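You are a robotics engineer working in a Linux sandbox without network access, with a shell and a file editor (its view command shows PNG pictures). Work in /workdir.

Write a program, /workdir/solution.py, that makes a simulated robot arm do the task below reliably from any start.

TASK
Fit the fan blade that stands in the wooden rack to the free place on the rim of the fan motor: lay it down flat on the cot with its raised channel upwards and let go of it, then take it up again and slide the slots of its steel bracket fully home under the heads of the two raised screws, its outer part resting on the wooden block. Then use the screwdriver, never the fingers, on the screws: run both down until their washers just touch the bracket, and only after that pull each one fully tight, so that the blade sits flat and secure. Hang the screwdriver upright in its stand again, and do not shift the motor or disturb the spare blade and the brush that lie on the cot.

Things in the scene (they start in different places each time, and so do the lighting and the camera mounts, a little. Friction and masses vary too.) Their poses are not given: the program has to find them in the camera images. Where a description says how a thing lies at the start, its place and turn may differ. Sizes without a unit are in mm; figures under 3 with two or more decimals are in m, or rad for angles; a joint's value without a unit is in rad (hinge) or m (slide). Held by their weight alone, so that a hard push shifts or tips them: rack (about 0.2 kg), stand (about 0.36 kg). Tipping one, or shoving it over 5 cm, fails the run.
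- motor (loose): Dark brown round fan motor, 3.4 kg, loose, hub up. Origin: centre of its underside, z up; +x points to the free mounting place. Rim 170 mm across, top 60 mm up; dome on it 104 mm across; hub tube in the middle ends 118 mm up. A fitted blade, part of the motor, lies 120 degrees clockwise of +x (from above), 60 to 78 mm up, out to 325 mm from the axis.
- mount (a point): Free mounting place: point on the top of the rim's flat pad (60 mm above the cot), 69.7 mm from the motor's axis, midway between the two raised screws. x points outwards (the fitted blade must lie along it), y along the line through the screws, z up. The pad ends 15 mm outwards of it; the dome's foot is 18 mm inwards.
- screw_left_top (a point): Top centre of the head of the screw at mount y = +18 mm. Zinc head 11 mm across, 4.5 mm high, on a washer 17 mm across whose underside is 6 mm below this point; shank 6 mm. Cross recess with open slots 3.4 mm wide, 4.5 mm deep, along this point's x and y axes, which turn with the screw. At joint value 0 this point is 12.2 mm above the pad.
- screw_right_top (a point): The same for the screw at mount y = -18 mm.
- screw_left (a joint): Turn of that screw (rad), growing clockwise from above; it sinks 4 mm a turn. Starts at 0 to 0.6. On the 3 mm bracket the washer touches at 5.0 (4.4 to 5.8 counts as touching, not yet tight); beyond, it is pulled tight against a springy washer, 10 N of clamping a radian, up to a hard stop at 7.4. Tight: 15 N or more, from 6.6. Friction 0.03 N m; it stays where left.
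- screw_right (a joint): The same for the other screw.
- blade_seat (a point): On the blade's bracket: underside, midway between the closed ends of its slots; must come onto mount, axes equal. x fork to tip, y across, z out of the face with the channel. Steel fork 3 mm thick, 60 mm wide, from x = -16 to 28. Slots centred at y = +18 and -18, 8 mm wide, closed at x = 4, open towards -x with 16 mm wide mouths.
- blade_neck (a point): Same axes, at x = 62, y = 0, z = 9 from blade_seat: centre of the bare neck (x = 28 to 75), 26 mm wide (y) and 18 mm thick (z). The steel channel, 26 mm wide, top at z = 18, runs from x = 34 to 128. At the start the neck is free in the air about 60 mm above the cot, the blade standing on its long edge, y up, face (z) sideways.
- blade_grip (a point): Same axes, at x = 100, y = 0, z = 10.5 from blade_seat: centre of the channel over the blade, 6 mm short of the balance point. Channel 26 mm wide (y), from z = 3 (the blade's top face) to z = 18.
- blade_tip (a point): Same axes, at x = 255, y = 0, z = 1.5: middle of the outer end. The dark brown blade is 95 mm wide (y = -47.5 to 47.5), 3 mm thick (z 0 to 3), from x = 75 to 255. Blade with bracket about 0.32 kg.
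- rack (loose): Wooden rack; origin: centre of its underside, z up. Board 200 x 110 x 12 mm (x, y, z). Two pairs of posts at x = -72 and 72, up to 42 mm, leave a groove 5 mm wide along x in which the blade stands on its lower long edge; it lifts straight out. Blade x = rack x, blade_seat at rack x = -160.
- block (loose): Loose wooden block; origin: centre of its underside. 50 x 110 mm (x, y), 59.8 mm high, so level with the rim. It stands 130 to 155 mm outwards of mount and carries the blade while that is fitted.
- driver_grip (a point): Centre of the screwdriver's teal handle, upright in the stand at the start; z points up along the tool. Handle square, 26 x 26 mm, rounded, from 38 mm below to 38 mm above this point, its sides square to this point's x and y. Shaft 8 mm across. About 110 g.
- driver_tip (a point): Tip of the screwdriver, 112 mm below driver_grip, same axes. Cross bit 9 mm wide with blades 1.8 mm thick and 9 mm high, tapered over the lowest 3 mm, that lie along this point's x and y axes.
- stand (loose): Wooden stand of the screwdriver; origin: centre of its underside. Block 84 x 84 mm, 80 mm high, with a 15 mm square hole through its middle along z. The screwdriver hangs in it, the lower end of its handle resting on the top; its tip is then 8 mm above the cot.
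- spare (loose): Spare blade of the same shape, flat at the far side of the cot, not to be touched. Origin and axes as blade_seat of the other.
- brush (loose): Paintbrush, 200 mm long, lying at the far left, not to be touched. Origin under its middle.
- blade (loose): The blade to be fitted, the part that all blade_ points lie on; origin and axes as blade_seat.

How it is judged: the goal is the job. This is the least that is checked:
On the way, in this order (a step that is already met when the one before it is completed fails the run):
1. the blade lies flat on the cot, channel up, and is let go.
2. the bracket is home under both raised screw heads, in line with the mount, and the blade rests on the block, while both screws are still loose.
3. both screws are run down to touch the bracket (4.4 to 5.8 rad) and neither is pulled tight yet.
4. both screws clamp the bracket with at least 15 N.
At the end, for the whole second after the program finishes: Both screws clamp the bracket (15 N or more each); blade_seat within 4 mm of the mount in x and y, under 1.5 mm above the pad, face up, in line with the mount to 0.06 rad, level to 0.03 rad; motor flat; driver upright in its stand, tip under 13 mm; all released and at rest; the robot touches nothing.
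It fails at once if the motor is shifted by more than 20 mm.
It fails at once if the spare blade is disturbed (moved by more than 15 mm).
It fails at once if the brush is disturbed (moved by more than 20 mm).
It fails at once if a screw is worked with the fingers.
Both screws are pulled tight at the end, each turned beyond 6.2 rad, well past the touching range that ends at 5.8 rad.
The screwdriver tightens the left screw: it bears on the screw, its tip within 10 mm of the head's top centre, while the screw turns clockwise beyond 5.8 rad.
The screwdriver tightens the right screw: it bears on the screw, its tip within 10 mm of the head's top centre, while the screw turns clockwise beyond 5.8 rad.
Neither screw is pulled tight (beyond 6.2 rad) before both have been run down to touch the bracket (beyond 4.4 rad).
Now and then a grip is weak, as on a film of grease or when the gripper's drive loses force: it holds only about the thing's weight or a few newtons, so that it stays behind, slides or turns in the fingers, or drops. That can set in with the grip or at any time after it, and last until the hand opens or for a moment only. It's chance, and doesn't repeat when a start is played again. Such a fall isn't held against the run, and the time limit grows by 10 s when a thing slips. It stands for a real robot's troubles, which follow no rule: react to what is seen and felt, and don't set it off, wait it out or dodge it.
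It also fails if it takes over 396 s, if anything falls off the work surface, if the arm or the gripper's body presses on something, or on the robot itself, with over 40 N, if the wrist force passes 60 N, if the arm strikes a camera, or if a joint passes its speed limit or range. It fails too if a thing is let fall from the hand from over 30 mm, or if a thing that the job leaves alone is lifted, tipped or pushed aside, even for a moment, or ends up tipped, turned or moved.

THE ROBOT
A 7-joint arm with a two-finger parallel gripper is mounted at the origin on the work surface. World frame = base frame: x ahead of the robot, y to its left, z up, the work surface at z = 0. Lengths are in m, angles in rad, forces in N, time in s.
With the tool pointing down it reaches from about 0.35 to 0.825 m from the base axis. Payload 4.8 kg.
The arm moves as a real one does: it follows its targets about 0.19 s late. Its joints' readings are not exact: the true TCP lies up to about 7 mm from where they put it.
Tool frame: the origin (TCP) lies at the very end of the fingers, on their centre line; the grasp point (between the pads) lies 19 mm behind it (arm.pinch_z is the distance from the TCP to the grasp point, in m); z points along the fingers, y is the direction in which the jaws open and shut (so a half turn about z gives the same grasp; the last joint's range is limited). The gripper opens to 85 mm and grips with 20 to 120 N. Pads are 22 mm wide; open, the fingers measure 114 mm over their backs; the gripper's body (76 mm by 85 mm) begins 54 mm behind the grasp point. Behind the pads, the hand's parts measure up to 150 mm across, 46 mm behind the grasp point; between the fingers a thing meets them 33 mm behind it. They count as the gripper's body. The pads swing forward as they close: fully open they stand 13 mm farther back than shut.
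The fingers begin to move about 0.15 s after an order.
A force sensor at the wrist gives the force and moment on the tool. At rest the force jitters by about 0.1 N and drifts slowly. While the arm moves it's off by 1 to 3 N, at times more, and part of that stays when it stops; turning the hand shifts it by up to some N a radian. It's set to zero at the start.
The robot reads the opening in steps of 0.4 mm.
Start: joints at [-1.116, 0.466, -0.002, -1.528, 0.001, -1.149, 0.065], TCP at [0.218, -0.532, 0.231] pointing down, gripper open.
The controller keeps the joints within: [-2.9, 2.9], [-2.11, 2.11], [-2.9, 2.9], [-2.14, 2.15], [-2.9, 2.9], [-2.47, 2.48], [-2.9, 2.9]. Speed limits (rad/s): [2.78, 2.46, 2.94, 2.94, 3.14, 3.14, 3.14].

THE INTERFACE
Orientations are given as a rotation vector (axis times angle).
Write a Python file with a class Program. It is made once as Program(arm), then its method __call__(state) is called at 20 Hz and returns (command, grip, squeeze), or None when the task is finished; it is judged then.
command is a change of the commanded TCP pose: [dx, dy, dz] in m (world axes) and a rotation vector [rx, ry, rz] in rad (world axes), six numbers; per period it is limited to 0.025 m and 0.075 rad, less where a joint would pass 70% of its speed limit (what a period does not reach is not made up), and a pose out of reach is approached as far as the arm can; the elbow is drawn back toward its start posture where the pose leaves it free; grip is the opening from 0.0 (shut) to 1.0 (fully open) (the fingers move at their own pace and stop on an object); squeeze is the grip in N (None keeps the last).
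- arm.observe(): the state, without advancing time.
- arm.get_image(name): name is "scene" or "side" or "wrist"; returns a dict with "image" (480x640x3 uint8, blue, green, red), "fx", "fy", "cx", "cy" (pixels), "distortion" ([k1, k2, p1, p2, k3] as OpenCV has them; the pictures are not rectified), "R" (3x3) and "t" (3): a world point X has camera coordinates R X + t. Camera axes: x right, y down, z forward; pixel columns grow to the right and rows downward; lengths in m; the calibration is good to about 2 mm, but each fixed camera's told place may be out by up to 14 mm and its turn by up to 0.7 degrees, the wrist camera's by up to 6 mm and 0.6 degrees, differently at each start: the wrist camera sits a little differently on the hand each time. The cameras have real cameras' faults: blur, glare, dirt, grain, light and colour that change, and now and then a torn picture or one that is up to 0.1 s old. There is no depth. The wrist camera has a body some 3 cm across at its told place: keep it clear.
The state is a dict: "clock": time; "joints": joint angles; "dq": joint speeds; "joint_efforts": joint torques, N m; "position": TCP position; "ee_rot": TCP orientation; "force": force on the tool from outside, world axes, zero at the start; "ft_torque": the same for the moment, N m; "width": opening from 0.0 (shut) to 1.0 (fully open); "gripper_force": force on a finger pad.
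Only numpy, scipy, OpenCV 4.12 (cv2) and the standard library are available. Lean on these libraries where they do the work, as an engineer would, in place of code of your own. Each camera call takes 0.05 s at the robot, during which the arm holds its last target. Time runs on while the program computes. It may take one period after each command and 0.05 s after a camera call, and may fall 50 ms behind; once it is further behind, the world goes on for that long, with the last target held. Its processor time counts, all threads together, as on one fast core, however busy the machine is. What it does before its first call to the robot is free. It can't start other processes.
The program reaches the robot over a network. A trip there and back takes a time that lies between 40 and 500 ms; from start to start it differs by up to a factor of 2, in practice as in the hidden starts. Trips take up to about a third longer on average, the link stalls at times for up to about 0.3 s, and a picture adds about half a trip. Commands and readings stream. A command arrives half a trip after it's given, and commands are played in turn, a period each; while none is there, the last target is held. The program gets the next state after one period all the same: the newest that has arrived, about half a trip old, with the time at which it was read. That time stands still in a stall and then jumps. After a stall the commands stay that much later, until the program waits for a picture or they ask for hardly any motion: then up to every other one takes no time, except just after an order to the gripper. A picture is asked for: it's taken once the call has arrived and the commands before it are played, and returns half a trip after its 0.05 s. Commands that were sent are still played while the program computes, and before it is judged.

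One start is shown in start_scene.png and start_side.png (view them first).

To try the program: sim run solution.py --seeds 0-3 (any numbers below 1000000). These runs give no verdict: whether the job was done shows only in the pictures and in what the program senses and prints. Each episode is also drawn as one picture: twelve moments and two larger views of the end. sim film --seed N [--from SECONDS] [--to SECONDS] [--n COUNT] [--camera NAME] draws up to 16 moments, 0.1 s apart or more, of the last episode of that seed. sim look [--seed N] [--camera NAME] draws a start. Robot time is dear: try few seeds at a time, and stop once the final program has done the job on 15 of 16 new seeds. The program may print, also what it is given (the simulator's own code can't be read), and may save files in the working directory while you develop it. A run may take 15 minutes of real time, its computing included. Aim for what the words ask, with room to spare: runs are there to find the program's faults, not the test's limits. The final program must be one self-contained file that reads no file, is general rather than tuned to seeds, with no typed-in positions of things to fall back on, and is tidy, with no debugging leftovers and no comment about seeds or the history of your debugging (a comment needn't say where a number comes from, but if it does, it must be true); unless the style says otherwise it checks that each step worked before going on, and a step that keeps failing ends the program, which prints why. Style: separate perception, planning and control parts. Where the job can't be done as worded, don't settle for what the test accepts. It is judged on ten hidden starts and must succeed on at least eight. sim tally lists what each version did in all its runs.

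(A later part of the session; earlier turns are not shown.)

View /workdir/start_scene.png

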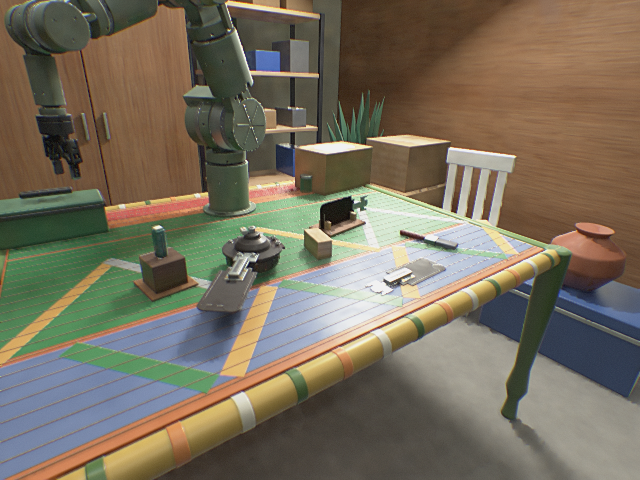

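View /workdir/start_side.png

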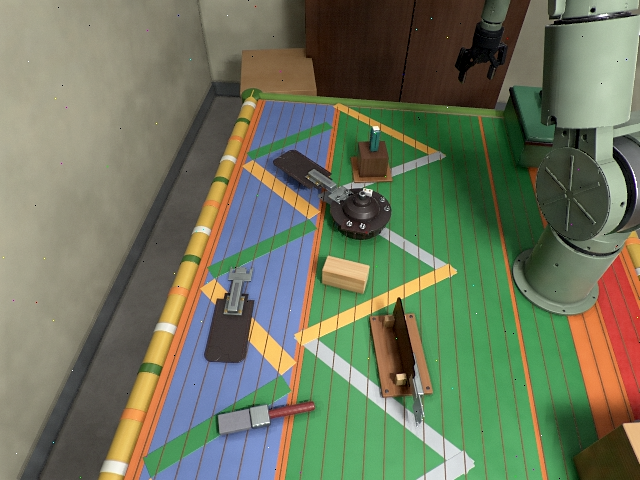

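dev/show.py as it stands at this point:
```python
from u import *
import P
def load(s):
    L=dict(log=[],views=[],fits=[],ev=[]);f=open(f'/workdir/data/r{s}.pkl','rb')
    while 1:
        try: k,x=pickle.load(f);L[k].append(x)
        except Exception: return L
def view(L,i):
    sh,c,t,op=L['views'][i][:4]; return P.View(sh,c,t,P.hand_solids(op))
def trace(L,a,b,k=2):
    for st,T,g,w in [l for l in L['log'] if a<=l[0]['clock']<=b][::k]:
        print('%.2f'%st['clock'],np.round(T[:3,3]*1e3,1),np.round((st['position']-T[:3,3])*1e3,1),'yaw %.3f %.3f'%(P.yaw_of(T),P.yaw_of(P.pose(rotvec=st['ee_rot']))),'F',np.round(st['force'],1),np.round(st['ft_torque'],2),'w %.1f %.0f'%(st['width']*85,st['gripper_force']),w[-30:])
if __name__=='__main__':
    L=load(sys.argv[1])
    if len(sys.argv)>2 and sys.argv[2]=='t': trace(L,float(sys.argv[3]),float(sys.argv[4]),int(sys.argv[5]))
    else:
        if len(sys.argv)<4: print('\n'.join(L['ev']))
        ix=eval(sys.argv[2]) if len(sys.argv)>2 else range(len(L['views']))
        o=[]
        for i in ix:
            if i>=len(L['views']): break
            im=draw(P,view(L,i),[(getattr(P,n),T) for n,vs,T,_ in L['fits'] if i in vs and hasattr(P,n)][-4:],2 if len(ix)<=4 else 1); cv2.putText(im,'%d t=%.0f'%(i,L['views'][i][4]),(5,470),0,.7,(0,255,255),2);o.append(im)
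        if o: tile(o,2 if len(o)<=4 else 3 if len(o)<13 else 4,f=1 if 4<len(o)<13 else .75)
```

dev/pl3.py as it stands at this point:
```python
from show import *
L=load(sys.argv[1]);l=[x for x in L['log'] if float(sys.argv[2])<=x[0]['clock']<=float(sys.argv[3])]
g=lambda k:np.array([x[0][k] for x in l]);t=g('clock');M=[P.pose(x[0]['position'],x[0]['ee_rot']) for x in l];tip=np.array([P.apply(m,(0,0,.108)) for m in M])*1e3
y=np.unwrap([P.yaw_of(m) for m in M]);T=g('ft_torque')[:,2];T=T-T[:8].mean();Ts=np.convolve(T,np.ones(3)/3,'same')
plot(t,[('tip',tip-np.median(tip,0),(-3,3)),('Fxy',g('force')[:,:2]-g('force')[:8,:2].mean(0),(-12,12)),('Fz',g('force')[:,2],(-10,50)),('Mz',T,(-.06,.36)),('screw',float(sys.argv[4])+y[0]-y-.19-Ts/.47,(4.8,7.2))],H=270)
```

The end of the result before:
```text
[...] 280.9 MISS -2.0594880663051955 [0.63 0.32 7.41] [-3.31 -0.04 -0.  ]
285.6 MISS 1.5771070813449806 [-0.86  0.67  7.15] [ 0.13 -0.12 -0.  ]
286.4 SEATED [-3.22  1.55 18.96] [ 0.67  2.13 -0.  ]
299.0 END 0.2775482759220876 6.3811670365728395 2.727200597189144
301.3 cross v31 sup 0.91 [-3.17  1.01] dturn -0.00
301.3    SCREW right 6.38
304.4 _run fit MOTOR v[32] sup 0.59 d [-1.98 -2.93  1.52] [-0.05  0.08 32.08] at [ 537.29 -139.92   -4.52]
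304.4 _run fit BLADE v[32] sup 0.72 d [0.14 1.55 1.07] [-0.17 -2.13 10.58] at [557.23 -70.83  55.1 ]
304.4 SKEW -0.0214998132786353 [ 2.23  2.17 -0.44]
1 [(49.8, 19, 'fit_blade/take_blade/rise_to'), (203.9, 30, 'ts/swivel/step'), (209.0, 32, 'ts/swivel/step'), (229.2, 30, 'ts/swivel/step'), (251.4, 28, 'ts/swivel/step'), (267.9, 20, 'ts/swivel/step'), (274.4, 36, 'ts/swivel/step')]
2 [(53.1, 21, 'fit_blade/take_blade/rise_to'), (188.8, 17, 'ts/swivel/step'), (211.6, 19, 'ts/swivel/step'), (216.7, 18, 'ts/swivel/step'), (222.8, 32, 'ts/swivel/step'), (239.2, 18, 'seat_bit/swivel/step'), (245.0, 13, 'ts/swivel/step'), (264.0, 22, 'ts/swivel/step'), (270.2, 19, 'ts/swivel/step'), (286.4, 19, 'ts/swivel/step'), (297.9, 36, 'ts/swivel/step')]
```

```bash
cd /workdir/dev; cp ../data/r1.pkl ../data/re1.pkl; cp ../data/r2.pkl ../data/re2.pkl; python3 show.py e2 '[12,13,23,24]' | grep held; python3 show.py e1 'range(0)' | grep held; cp ../pics/a.png ../pics/b.png; python3 show.py e1 t 226.5 229.6 1;python3 show.py e1 t 249.8 251.6 1; python3 pl3.py e1 197 211 4.89
```

View /workdir/pics/a.png

View /workdir/pics/b.png

```text
99.5 held v12 sup 0.72 tip [ -1.15   0.17 111.76]
111.0 held v13 sup 0.77 tip [ -1.12   0.13 111.77]
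129.2 held v14 sup 0.65 tip [ -1.13   0.15 111.76]
134.4 held v15 sup 0.68 tip [ -1.09   0.1  111.77]
150.4 held v16 sup 0.58 tip [ -1.11   0.26 111.76]
157.3 held v18 sup 0.80 tip [ -1.07   0.14 111.77]
175.6 held v19 sup 0.72 tip [ -0.34   0.05 109.9 ]
180.7 held v20 sup 0.67 tip [ -0.32  -0.07 109.9 ]
196.3 held v21 sup 0.77 tip [ -0.31   0.11 109.9 ]
204.0 held v23 sup 0.74 tip [ -1.07   0.04 108.89]
226.9 held v24 sup 0.73 tip [ -1.08   0.02 108.88]
231.7 held v25 sup 0.75 tip [ -1.06   0.21 108.88]
248.3 held v26 sup 0.75 tip [ -1.07   0.22 108.88]
256.3 held v28 sup 0.75 tip [ -1.07   0.16 108.88]
272.9 held v29 sup 0.55 tip [ -1.08   0.25 108.88]
277.4 held v30 sup 0.79 tip [ -1.04   0.24 108.89]
301.3 held v31 sup 0.71 tip [ -1.05   0.26 108.89]
94.8 held v12 sup 0.77 tip [ -0.94  -0.12 109.72]
104.6 held v13 sup 0.77 tip [ -0.94  -0.06 109.72]
122.6 held v14 sup 0.86 tip [ -0.95  -0.04 109.72]
127.5 held v15 sup 0.77 tip [ -0.95  -0.   109.72]
142.5 held v16 sup 0.76 tip [ -0.94  -0.   109.72]
149.7 held v18 sup 0.77 tip [ -0.94   0.02 109.72]
169.4 held v19 sup 0.85 tip [ -0.94  -0.01 109.72]
174.4 held v20 sup 0.79 tip [ -0.94  -0.02 109.71]
185.6 held v21 sup 0.81 tip [ -0.93  -0.03 109.72]
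191.6 held v23 sup 0.73 tip [ -0.93  -0.   109.71]
211.4 held v24 sup 0.80 tip [ -0.94   0.06 109.71]
215.6 held v25 sup 0.76 tip [ -0.94   0.01 109.71]
231.1 held v26 sup 0.84 tip [ -0.95  -0.03 109.71]
238.9 held v28 sup 0.78 tip [ -0.95   0.05 109.71]
253.3 held v29 sup 0.77 tip [ -0.94   0.02 109.71]
258.2 held v30 sup 0.78 tip [ -0.95   0.02 109.7 ]
277.1 held v31 sup 0.78 tip [ -0.92  -0.01 109.71]
226.53 [589.    2.6 167. ] [ 1.4 -0.8  2.5] yaw 0.300 0.472 F [ 1.8  1.8 21.1] [-0.06 -0.45  0.11] w 25.2 72 stroke/ts/swivel/step
226.55 [589.    2.6 167. ] [ 1.4 -0.8  2.5] yaw 0.286 0.467 F [ 1.9  1.8 21. ] [-0.06 -0.44  0.12] w 25.2 72 stroke/ts/swivel/step
226.55 [589.    2.6 167. ] [ 1.4 -0.8  2.5] yaw 0.272 0.467 F [ 1.9  1.8 21. ] [-0.06 -0.44  0.12] w 25.2 72 stroke/ts/swivel/step
226.68 [589.    2.6 166.9] [ 1.4 -0.8  2.5] yaw 0.257 0.434 F [ 1.8  1.4 21.1] [-0.09 -0.42  0.13] w 25.2 72 stroke/ts/swivel/step
226.75 [589.1   2.6 166.9] [ 1.4 -0.9  2.5] yaw 0.242 0.413 F [ 1.8  1.5 21.7] [-0.08 -0.41  0.14] w 25.2 72 stroke/ts/swivel/step
226.80 [589.1   2.5 166.9] [ 1.4 -0.8  2.5] yaw 0.228 0.399 F [ 1.7  1.2 21.5] [-0.09 -0.42  0.12] w 25.2 72 stroke/ts/swivel/step
226.84 [589.1   2.5 166.9] [ 1.4 -0.9  2.5] yaw 0.213 0.388 F [ 1.4  1.4 21.9] [-0.08 -0.41  0.13] w 25.2 72 stroke/ts/swivel/step
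226.88 [589.1   2.5 166.9] [ 1.4 -0.8  2.6] yaw 0.198 0.377 F [ 1.6  1.2 21.9] [-0.07 -0.41  0.14] w 25.2 72 stroke/ts/swivel/step
226.93 [589.2   2.5 166.9] [ 1.4 -0.8  2.6] yaw 0.184 0.363 F [ 1.8  1.8 22.3] [-0.07 -0.4   0.14] w 25.2 73 stroke/ts/swivel/step
227.00 [589.2   2.5 166.9] [ 1.4 -0.9  2.6] yaw 0.169 0.345 F [ 1.8  1.3 22.1] [-0.1  -0.38  0.13] w 25.2 73 stroke/ts/swivel/step
227.05 [589.2   2.4 166.9] [ 1.4 -0.8  2.6] yaw 0.154 0.332 F [ 1.4  1.4 22. ] [-0.1  -0.39  0.13] w 25.2 73 stroke/ts/swivel/step
227.05 [589.2   2.4 166.8] [ 1.4 -0.8  2.6] yaw 0.135 0.332 F [ 1.4  1.4 22. ] [-0.1  -0.39  0.13] w 25.2 73 stroke/ts/swivel/step
227.09 [589.2   2.4 166.8] [ 1.4 -0.8  2.6] yaw 0.112 0.320 F [ 1.5  1.4 22.4] [-0.11 -0.38  0.15] w 25.2 73 stroke/ts/swivel/step
227.19 [589.3   2.3 166.8] [ 1.4 -0.8  2.6] yaw 0.086 0.292 F [ 1.5  1.4 22.5] [-0.12 -0.37  0.15] w 25.2 73 stroke/ts/swivel/step
227.25 [589.3   2.3 166.8] [ 1.4 -0.8  2.6] yaw 0.055 0.275 F [ 1.6  0.9 22.2] [-0.12 -0.35  0.14] w 25.2 73 stroke/ts/swivel/step
227.30 [589.3   2.2 166.8] [ 1.4 -0.8  2.6] yaw 0.021 0.261 F [ 1.9  1.1 23.2] [-0.15 -0.36  0.16] w 25.2 73 stroke/ts/swivel/step
227.35 [589.3   2.2 166.8] [ 1.4 -0.7  2.6] yaw -0.017 0.246 F [ 2.   1.4 23.1] [-0.13 -0.35  0.14] w 25.2 73 stroke/ts/swivel/step
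227.40 [589.4   2.1 166.7] [ 1.4 -0.7  2.6] yaw -0.058 0.231 F [ 1.7  1.3 23.2] [-0.13 -0.35  0.13] w 25.2 73 stroke/ts/swivel/step
227.45 [589.4   2.  166.7] [ 1.4 -0.6  2.6] yaw -0.104 0.217 F [ 2.   1.5 23.7] [-0.13 -0.35  0.17] w 25.2 73 stroke/ts/swivel/step
227.49 [589.4   2.  166.7] [ 1.4 -0.6  2.6] yaw -0.154 0.205 F [ 1.5  1.4 23.1] [-0.13 -0.34  0.16] w 25.2 73 stroke/ts/swivel/step
227.54 [589.4   1.9 166.7] [ 1.5 -0.5  2.7] yaw -0.207 0.190 F [ 1.7  1.  23.6] [-0.13 -0.34  0.14] w 25.2 73 stroke/ts/swivel/step
227.57 [589.4   1.8 166.7] [ 1.5 -0.4  2.7] yaw -0.264 0.180 F [ 2.   0.9 23.1] [-0.16 -0.33  0.16] w 25.2 73 stroke/ts/swivel/step
227.57 [589.4   1.7 166.6] [ 1.5 -0.3  2.7] yaw -0.325 0.180 F [ 2.   0.9 23.1] [-0.16 -0.33  0.16] w 25.2 73 stroke/ts/swivel/step
227.64 [589.4   1.6 166.6] [ 1.5 -0.3  2.7] yaw -0.389 0.157 F [ 1.6  0.5 22.6] [-0.25 -0.37  0.17] w 25.2 73 stroke/ts/swivel/step
227.69 [589.4   1.5 166.6] [ 1.5 -0.2  2.8] yaw -0.458 0.138 F [ 1.7  0.3 21.9] [-0.25 -0.39  0.13] w 25.2 73 stroke/ts/swivel/step
227.76 [589.3   1.4 166.5] [ 1.5 -0.2  2.8] yaw -0.528 0.107 F [ 2.   0.9 20.8] [-0.29 -0.43  0.17] w 25.2 73 stroke/ts/swivel/step
227.84 [589.3   1.3 166.5] [ 1.6 -0.1  2.8] yaw -0.598 0.061 F [ 1.7  0.3 20.1] [-0.32 -0.46  0.17] w 25.2 73 stroke/ts/swivel/step
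227.88 [589.3   1.2 166.5] [ 1.6 -0.1  2.9] yaw -0.668 0.034 F [ 2.2  0.5 19.8] [-0.33 -0.44  0.18] w 25.2 73 stroke/ts/swivel/step
227.93 [589.2   1.1 166.4] [ 1.7 -0.1  2.9] yaw -0.738 0.004 F [ 2.2  0.6 20.3] [-0.32 -0.46  0.19] w 25.2 73 stroke/ts/swivel/step
227.97 [589.2   1.  166.4] [ 1.8 -0.   2.9] yaw -0.808 -0.028 F [ 1.4  0.5 20.5] [-0.34 -0.47  0.2 ] w 25.2 73 stroke/ts/swivel/step
227.98 [589.1   0.9 166.3] [1.8 0.  2.9] yaw -0.878 -0.042 F [ 1.7  0.7 20.4] [-0.34 -0.45  0.16] w 25.2 73 stroke/ts/swivel/step
228.03 [589.    0.8 166.3] [1.9 0.  3. ] yaw -0.948 -0.085 F [ 2.1  0.2 20.5] [-0.32 -0.45  0.18] w 25.2 73 stroke/ts/swivel/step
228.14 [588.9   0.7 166.3] [ 2.  -0.1  2.9] yaw -1.018 -0.192 F [ 2.1 -0.3 20.5] [-0.38 -0.45  0.16] w 25.2 73 stroke/ts/swivel/step
228.19 [588.9   0.6 166.2] [ 2.1 -0.1  2.9] yaw -1.088 -0.247 F [ 2.1 -0.  21.2] [-0.39 -0.47  0.19] w 25.2 73 stroke/ts/swivel/step
228.22 [588.8   0.5 166.2] [ 2.1 -0.1  3. ] yaw -1.158 -0.277 F [ 1.6 -0.4 20.8] [-0.41 -0.45  0.2 ] w 25.2 73 stroke/ts/swivel/step
228.26 [588.7   0.5 166.2] [ 2.2 -0.1  3. ] yaw -1.228 -0.327 F [ 2.5 -1.  20.9] [-0.41 -0.44  0.18] w 25.2 73 stroke/ts/swivel/step
228.34 [588.6   0.4 166.1] [ 2.3 -0.3  3. ] yaw -1.298 -0.435 F [ 2.1 -0.5 21.8] [-0.42 -0.4   0.25] w 25.2 73 stroke/ts/swivel/step
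228.39 [588.5   0.3 166.1] [ 2.3 -0.4  3. ] yaw -1.368 -0.502 F [ 2.5  0.1 21.7] [-0.38 -0.4   0.24] w 25.2 73 stroke/ts/swivel/step
228.44 [588.4   0.3 166.1] [ 2.4 -0.5  2.9] yaw -1.438 -0.570 F [ 2.2  0.3 23.3] [-0.43 -0.33  0.25] w 25.2 73 stroke/ts/swivel/step
228.48 [588.3   0.3 166. ] [ 2.5 -0.5  2.9] yaw -1.508 -0.627 F [ 1.8 -1.  22.3] [-0.45 -0.27  0.2 ] w 25.2 73 stroke/ts/swivel/step
228.53 [588.2   0.2 166. ] [ 2.5 -0.6  2.9] yaw -1.578 -0.697 F [ 1.2 -1.4 24.4] [-0.46 -0.23  0.19] w 25.2 73 stroke/ts/swivel/step
228.56 [588.1   0.2 166. ] [ 2.6 -0.6  2.9] yaw -1.648 -0.732 F [ 1.3 -0.9 25. ] [-0.41 -0.26  0.25] w 25.2 73 stroke/ts/swivel/step
228.61 [588.    0.2 165.9] [ 2.6 -0.7  2.9] yaw -1.718 -0.801 F [ 1.  -2.1 25.1] [-0.45 -0.23  0.18] w 25.2 73 stroke/ts/swivel/step
228.65 [587.9   0.1 165.9] [ 2.6 -0.8  2.9] yaw -1.788 -0.859 F [ 1.4 -1.  25.5] [-0.46 -0.18  0.27] w 25.2 73 stroke/ts/swivel/step
228.70 [587.8   0.1 165.9] [ 2.6 -0.9  2.9] yaw -1.858 -0.929 F [ 0.8 -0.3 25.3] [-0.43 -0.17  0.21] w 25.2 73 stroke/ts/swivel/step
228.79 [587.7   0.1 165.9] [ 2.6 -1.1  2.8] yaw -1.928 -1.057 F [ 0.1 -0.9 24.7] [-0.54 -0.1   0.22] w 25.2 73 stroke/ts/swivel/step
228.82 [588.7  -0.1 166.9] [ 1.5 -0.8  1.8] yaw -1.998 -1.092 F [ 0.3 -1.6 24.3] [-0.54 -0.07  0.25] w 25.2 73 stroke/ts/swivel/step
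228.87 [589.7  -0.4 167.9] [ 0.4 -0.7  0.8] yaw -2.068 -1.162 F [-0.  -0.8 23.4] [-0.55 -0.04  0.29] w 25.2 73 stroke/ts/swivel/step
228.94 [590.7  -0.7 168.9] [-0.5  0.1 -0.3] yaw -2.138 -1.268 F [ 1.   3.6 26.3] [ 0.95 -0.31 -0.01] w 25.2 73 stroke/ts/swivel/step
228.99 [590.7  -0.6 169.9] [-0.5  0.5 -1.3] yaw -2.208 -1.338 F [-0.4  4.5 26.9] [ 1.27 -0.18 -0.01] w 25.2 73 stroke/ts/swivel/step
229.04 [590.6  -0.6 170.9] [-0.6  0.6 -2.4] yaw -2.278 -1.408 F [-2.   3.6 28.5] [1.03 0.12 0.01] w 25.2 73 stroke/ts/swivel/step
229.09 [590.5  -0.5 171.9] [-0.7  0.5 -3.4] yaw -2.348 -1.477 F [-2.1  3.  26.4] [1.11 0.35 0.01] w 25.2 73 stroke/ts/swivel/step
229.14 [590.4  -0.5 172.9] [-0.8  0.3 -4.4] yaw -2.418 -1.547 F [-1.5  2.4 29.5] [0.91 0.49 0.01] w 25.2 74 stroke/ts/swivel/step
229.16 [590.3  -0.4 173.9] [-0.9  0.2 -5.4] yaw -2.488 -1.571 F [-1.7  2.2 28.3] [ 0.89  0.54 -0.  ] w 25.2 74 stroke/ts/swivel/step
229.18 [590.3  -0.4 174.9] [-0.9  0.1 -6.4] yaw -2.558 -1.594 F [-2.2  2.8 29.8] [0.83 0.64 0.01] w 25.2 74 stroke/ts/swivel/step
229.29 [590.2  -0.3 175.9] [-1.  -0.6 -7.4] yaw -2.628 -1.758 F [-1.5 -0.4 27.4] [-0.08  0.49 -0.  ] w 25.2 74 stroke/ts/swivel/step
229.31 [590.2  -0.3 175.9] [-1.1 -0.7 -7.4] yaw -2.628 -1.781 F [-1.5  0.3 26.3] [-0.13  0.37 -0.  ] w 25.2 73 stroke/look_from/move/step
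229.34 [590.2  -0.3 176. ] [-1.2 -0.9 -7.5] yaw -2.628 -1.828 F [-1.9 -0.  24.6] [-0.12  0.29  0.  ] w 25.2 73 stroke/look_from/move/step
229.42 [590.2  -0.3 176.3] [-1.2 -1.  -7.6] yaw -2.628 -1.933 F [-1.  -0.2 14.6] [-0.12  0.26 -0.01] w 25.2 72 stroke/look_from/move/step
229.47 [590.2  -0.3 176.9] [-1.  -0.9 -7.9] yaw -2.628 -2.003 F [-1.3  0.3  8.2] [-0.1   0.37  0.01] w 25.2 71 stroke/look_from/move/step
229.55 [590.2  -0.3 177.8] [-0.6 -1.  -8.3] yaw -2.628 -2.120 F [-3.  -0.2  2.2] [-0.28  0.8   0.01] w 25.2 70 stroke/look_from/move/step
229.58 [590.2  -0.3 179.2] [-0.6 -1.  -9.4] yaw -2.628 -2.167 F [-3.6 -0.1  0.2] [-0.28  0.93  0.01] w 25.2 70 stroke/look_from/move/step
249.81 [552.2   4.6 166.9] [ 1.7 -0.8  2.4] yaw 0.956 1.034 F [-0.1  3.2 23.2] [ 0.34 -0.04  0.09] w 25.2 73 stroke/ts/swivel/step
249.84 [552.2   4.6 166.9] [ 1.7 -0.8  2.4] yaw 0.942 1.030 F [ 0.1  3.  23.2] [ 0.35 -0.01  0.09] w 25.2 73 stroke/ts/swivel/step
249.89 [552.3   4.6 166.8] [ 1.6 -0.8  2.4] yaw 0.920 1.023 F [-0.3  2.8 23. ] [ 0.33 -0.02  0.1 ] w 25.2 73 stroke/ts/swivel/step
249.96 [552.3   4.6 166.8] [ 1.6 -0.7  2.4] yaw 0.890 1.014 F [-0.5  3.  23.6] [ 0.32 -0.02  0.1 ] w 25.2 73 stroke/ts/swivel/step
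250.02 [552.3   4.6 166.8] [ 1.6 -0.7  2.4] yaw 0.853 1.007 F [-0.1  2.8 23.4] [ 0.3  -0.02  0.12] w 25.2 73 stroke/ts/swivel/step
250.07 [552.4   4.6 166.8] [ 1.6 -0.7  2.4] yaw 0.808 1.000 F [-0.1  2.4 23.2] [ 0.29 -0.05  0.1 ] w 25.2 73 stroke/ts/swivel/step
250.12 [552.4   4.5 166.8] [ 1.6 -0.6  2.5] yaw 0.756 0.993 F [-0.4  3.  23.4] [ 0.28 -0.04  0.12] w 25.2 73 stroke/ts/swivel/step
250.15 [552.5   4.5 166.7] [ 1.5 -0.6  2.5] yaw 0.696 0.989 F [ 0.   2.9 23.5] [ 0.29 -0.05  0.13] w 25.2 73 stroke/ts/swivel/step
250.18 [552.6   4.4 166.7] [ 1.5 -0.5  2.5] yaw 0.628 0.984 F [ 0.3  3.  23.9] [ 0.28 -0.05  0.13] w 25.2 73 stroke/ts/swivel/step
250.27 [552.6   4.3 166.7] [ 1.4 -0.5  2.5] yaw 0.556 0.973 F [-0.   3.3 23.6] [ 0.27 -0.05  0.14] w 25.2 73 stroke/ts/swivel/step
250.32 [552.7   4.3 166.7] [ 1.4 -0.4  2.6] yaw 0.483 0.964 F [ 0.1  2.6 23.4] [ 0.21 -0.08  0.15] w 25.2 73 stroke/ts/swivel/step
250.33 [552.7   4.2 166.6] [ 1.4 -0.3  2.6] yaw 0.411 0.961 F [-0.   2.5 23.1] [ 0.19 -0.09  0.15] w 25.2 73 stroke/ts/swivel/step
250.38 [552.7   4.1 166.6] [ 1.3 -0.2  2.6] yaw 0.338 0.947 F [ 0.3  2.  21.7] [ 0.09 -0.17  0.15] w 25.2 73 stroke/ts/swivel/step
250.47 [552.8   4.  166.6] [ 1.3 -0.2  2.7] yaw 0.266 0.913 F [ 0.8  2.5 19. ] [ 0.02 -0.3   0.17] w 25.2 72 stroke/ts/swivel/step
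250.51 [552.8   3.9 166.5] [ 1.3 -0.1  2.8] yaw 0.193 0.889 F [ 0.9  2.  18.3] [-0.   -0.34  0.2 ] w 25.2 72 stroke/ts/swivel/step
250.56 [552.8   3.9 166.5] [ 1.3 -0.1  2.8] yaw 0.121 0.854 F [ 1.1  2.  17.6] [-0.04 -0.42  0.23] w 25.2 72 stroke/ts/swivel/step
250.62 [552.8   3.8 166.4] [ 1.4 -0.   2.9] yaw 0.048 0.805 F [ 1.3  2.4 17.8] [-0.   -0.46  0.25] w 25.2 72 stroke/ts/swivel/step
250.67 [552.8   3.7 166.4] [ 1.4 -0.   2.9] yaw -0.024 0.754 F [ 1.4  2.8 18.6] [-0.07 -0.48  0.28] w 25.2 72 stroke/ts/swivel/step
250.72 [552.8   3.6 166.3] [ 1.5 -0.   2.9] yaw -0.097 0.697 F [ 1.   1.8 19.2] [-0.11 -0.52  0.3 ] w 25.2 72 stroke/ts/swivel/step
250.76 [552.8   3.5 166.3] [ 1.5 -0.   3. ] yaw -0.169 0.645 F [ 1.5  1.8 19. ] [ 0.01 -0.47  0.24] w 25.2 72 stroke/ts/swivel/step
250.81 [552.8   3.4 166.3] [ 1.6 -0.   3. ] yaw -0.242 0.579 F [ 1.6  1.5 20.5] [-0.07 -0.47  0.32] w 25.2 72 stroke/ts/swivel/step
250.85 [552.7   3.3 166.2] [ 1.7 -0.   2.9] yaw -0.314 0.522 F [ 1.   1.5 19.8] [-0.02 -0.43  0.28] w 25.2 72 stroke/ts/swivel/step
250.90 [552.7   3.2 166.2] [ 1.8 -0.   2.9] yaw -0.387 0.452 F [ 1.6  2.3 23.1] [-0.   -0.43  0.35] w 25.2 73 stroke/ts/swivel/step
250.95 [552.7   3.1 166.2] [ 1.9 -0.2  2.9] yaw -0.459 0.380 F [ 1.6 -3.7 20.3] [-1.67 -0.32  0.05] w 25.2 72 stroke/ts/swivel/step
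251.00 [552.6   3.  166.1] [ 1.9 -0.9  2.9] yaw -0.532 0.309 F [ 1.5 -3.6 22.4] [-1.38 -0.34  0.03] w 25.2 73 stroke/ts/swivel/step
251.05 [553.7   2.6 167.1] [ 0.8 -0.9  1.8] yaw -0.604 0.236 F [ 2.5 -4.9 23.2] [-1.95 -0.56  0.03] w 25.2 73 stroke/ts/swivel/step
251.09 [554.8   2.3 168.1] [-0.1 -0.8  0.8] yaw -0.677 0.176 F [ 2.6 -5.7 22.5] [-2.09 -0.55  0.02] w 25.2 73 stroke/ts/swivel/step
251.14 [555.8   1.9 169.1] [-1.1 -0.6 -0.2] yaw -0.749 0.104 F [ 2.5 -3.6 23.7] [-1.63 -0.6   0.02] w 25.2 73 stroke/ts/swivel/step
251.20 [555.8   1.8 170.1] [-1.  -0.5 -1.2] yaw -0.822 0.019 F [ 2.2 -3.7 23.5] [-1.47 -0.63  0.02] w 25.2 73 stroke/ts/swivel/step
251.23 [555.7   1.8 171.1] [-0.9 -0.4 -2.2] yaw -0.894 -0.029 F [ 1.7 -1.7 24.4] [-0.93 -0.46  0.  ] w 25.2 73 stroke/ts/swivel/step
251.28 [555.7   1.7 172.1] [-1.  -0.  -3.3] yaw -0.967 -0.089 F [ 0.2  0.2 26.9] [-0.35 -0.18  0.02] w 25.2 73 stroke/ts/swivel/step
251.37 [555.6   1.6 173.1] [-1.   0.3 -4.3] yaw -1.039 -0.222 F [ 0.7 -0.1 27.1] [-0.4  -0.04  0.03] w 25.2 73 stroke/ts/swivel/step
251.40 [555.5   1.6 174.1] [-1.   0.4 -5.3] yaw -1.112 -0.270 F [ 1.5 -0.5 27.2] [-0.35  0.    0.03] w 25.2 73 stroke/ts/swivel/step
251.44 [555.4   1.5 175.1] [-0.9  0.3 -6.4] yaw -1.184 -0.330 F [ 0.7  0.9 27.7] [-0.3   0.    0.04] w 25.2 73 stroke/ts/swivel/step
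251.50 [555.4   1.5 176.1] [-0.9  0.3 -7.4] yaw -1.257 -0.415 F [ 0.7  0.1 25.7] [-0.2  -0.03  0.04] w 25.2 73 stroke/ts/swivel/step
251.55 [555.4   1.5 176.1] [-0.9  0.2 -7.3] yaw -1.257 -0.488 F [ 0.8  0.3 19.3] [-0.21 -0.03  0.02] w 25.2 72 stroke/look_from/move/step
251.60 [555.4   1.5 176.3] [-0.8  0.2 -7.2] yaw -1.257 -0.560 F [ 0.7 -0.5 10.4] [-0.33 -0.07  0.03] w 25.2 72 stroke/look_from/move/step
```

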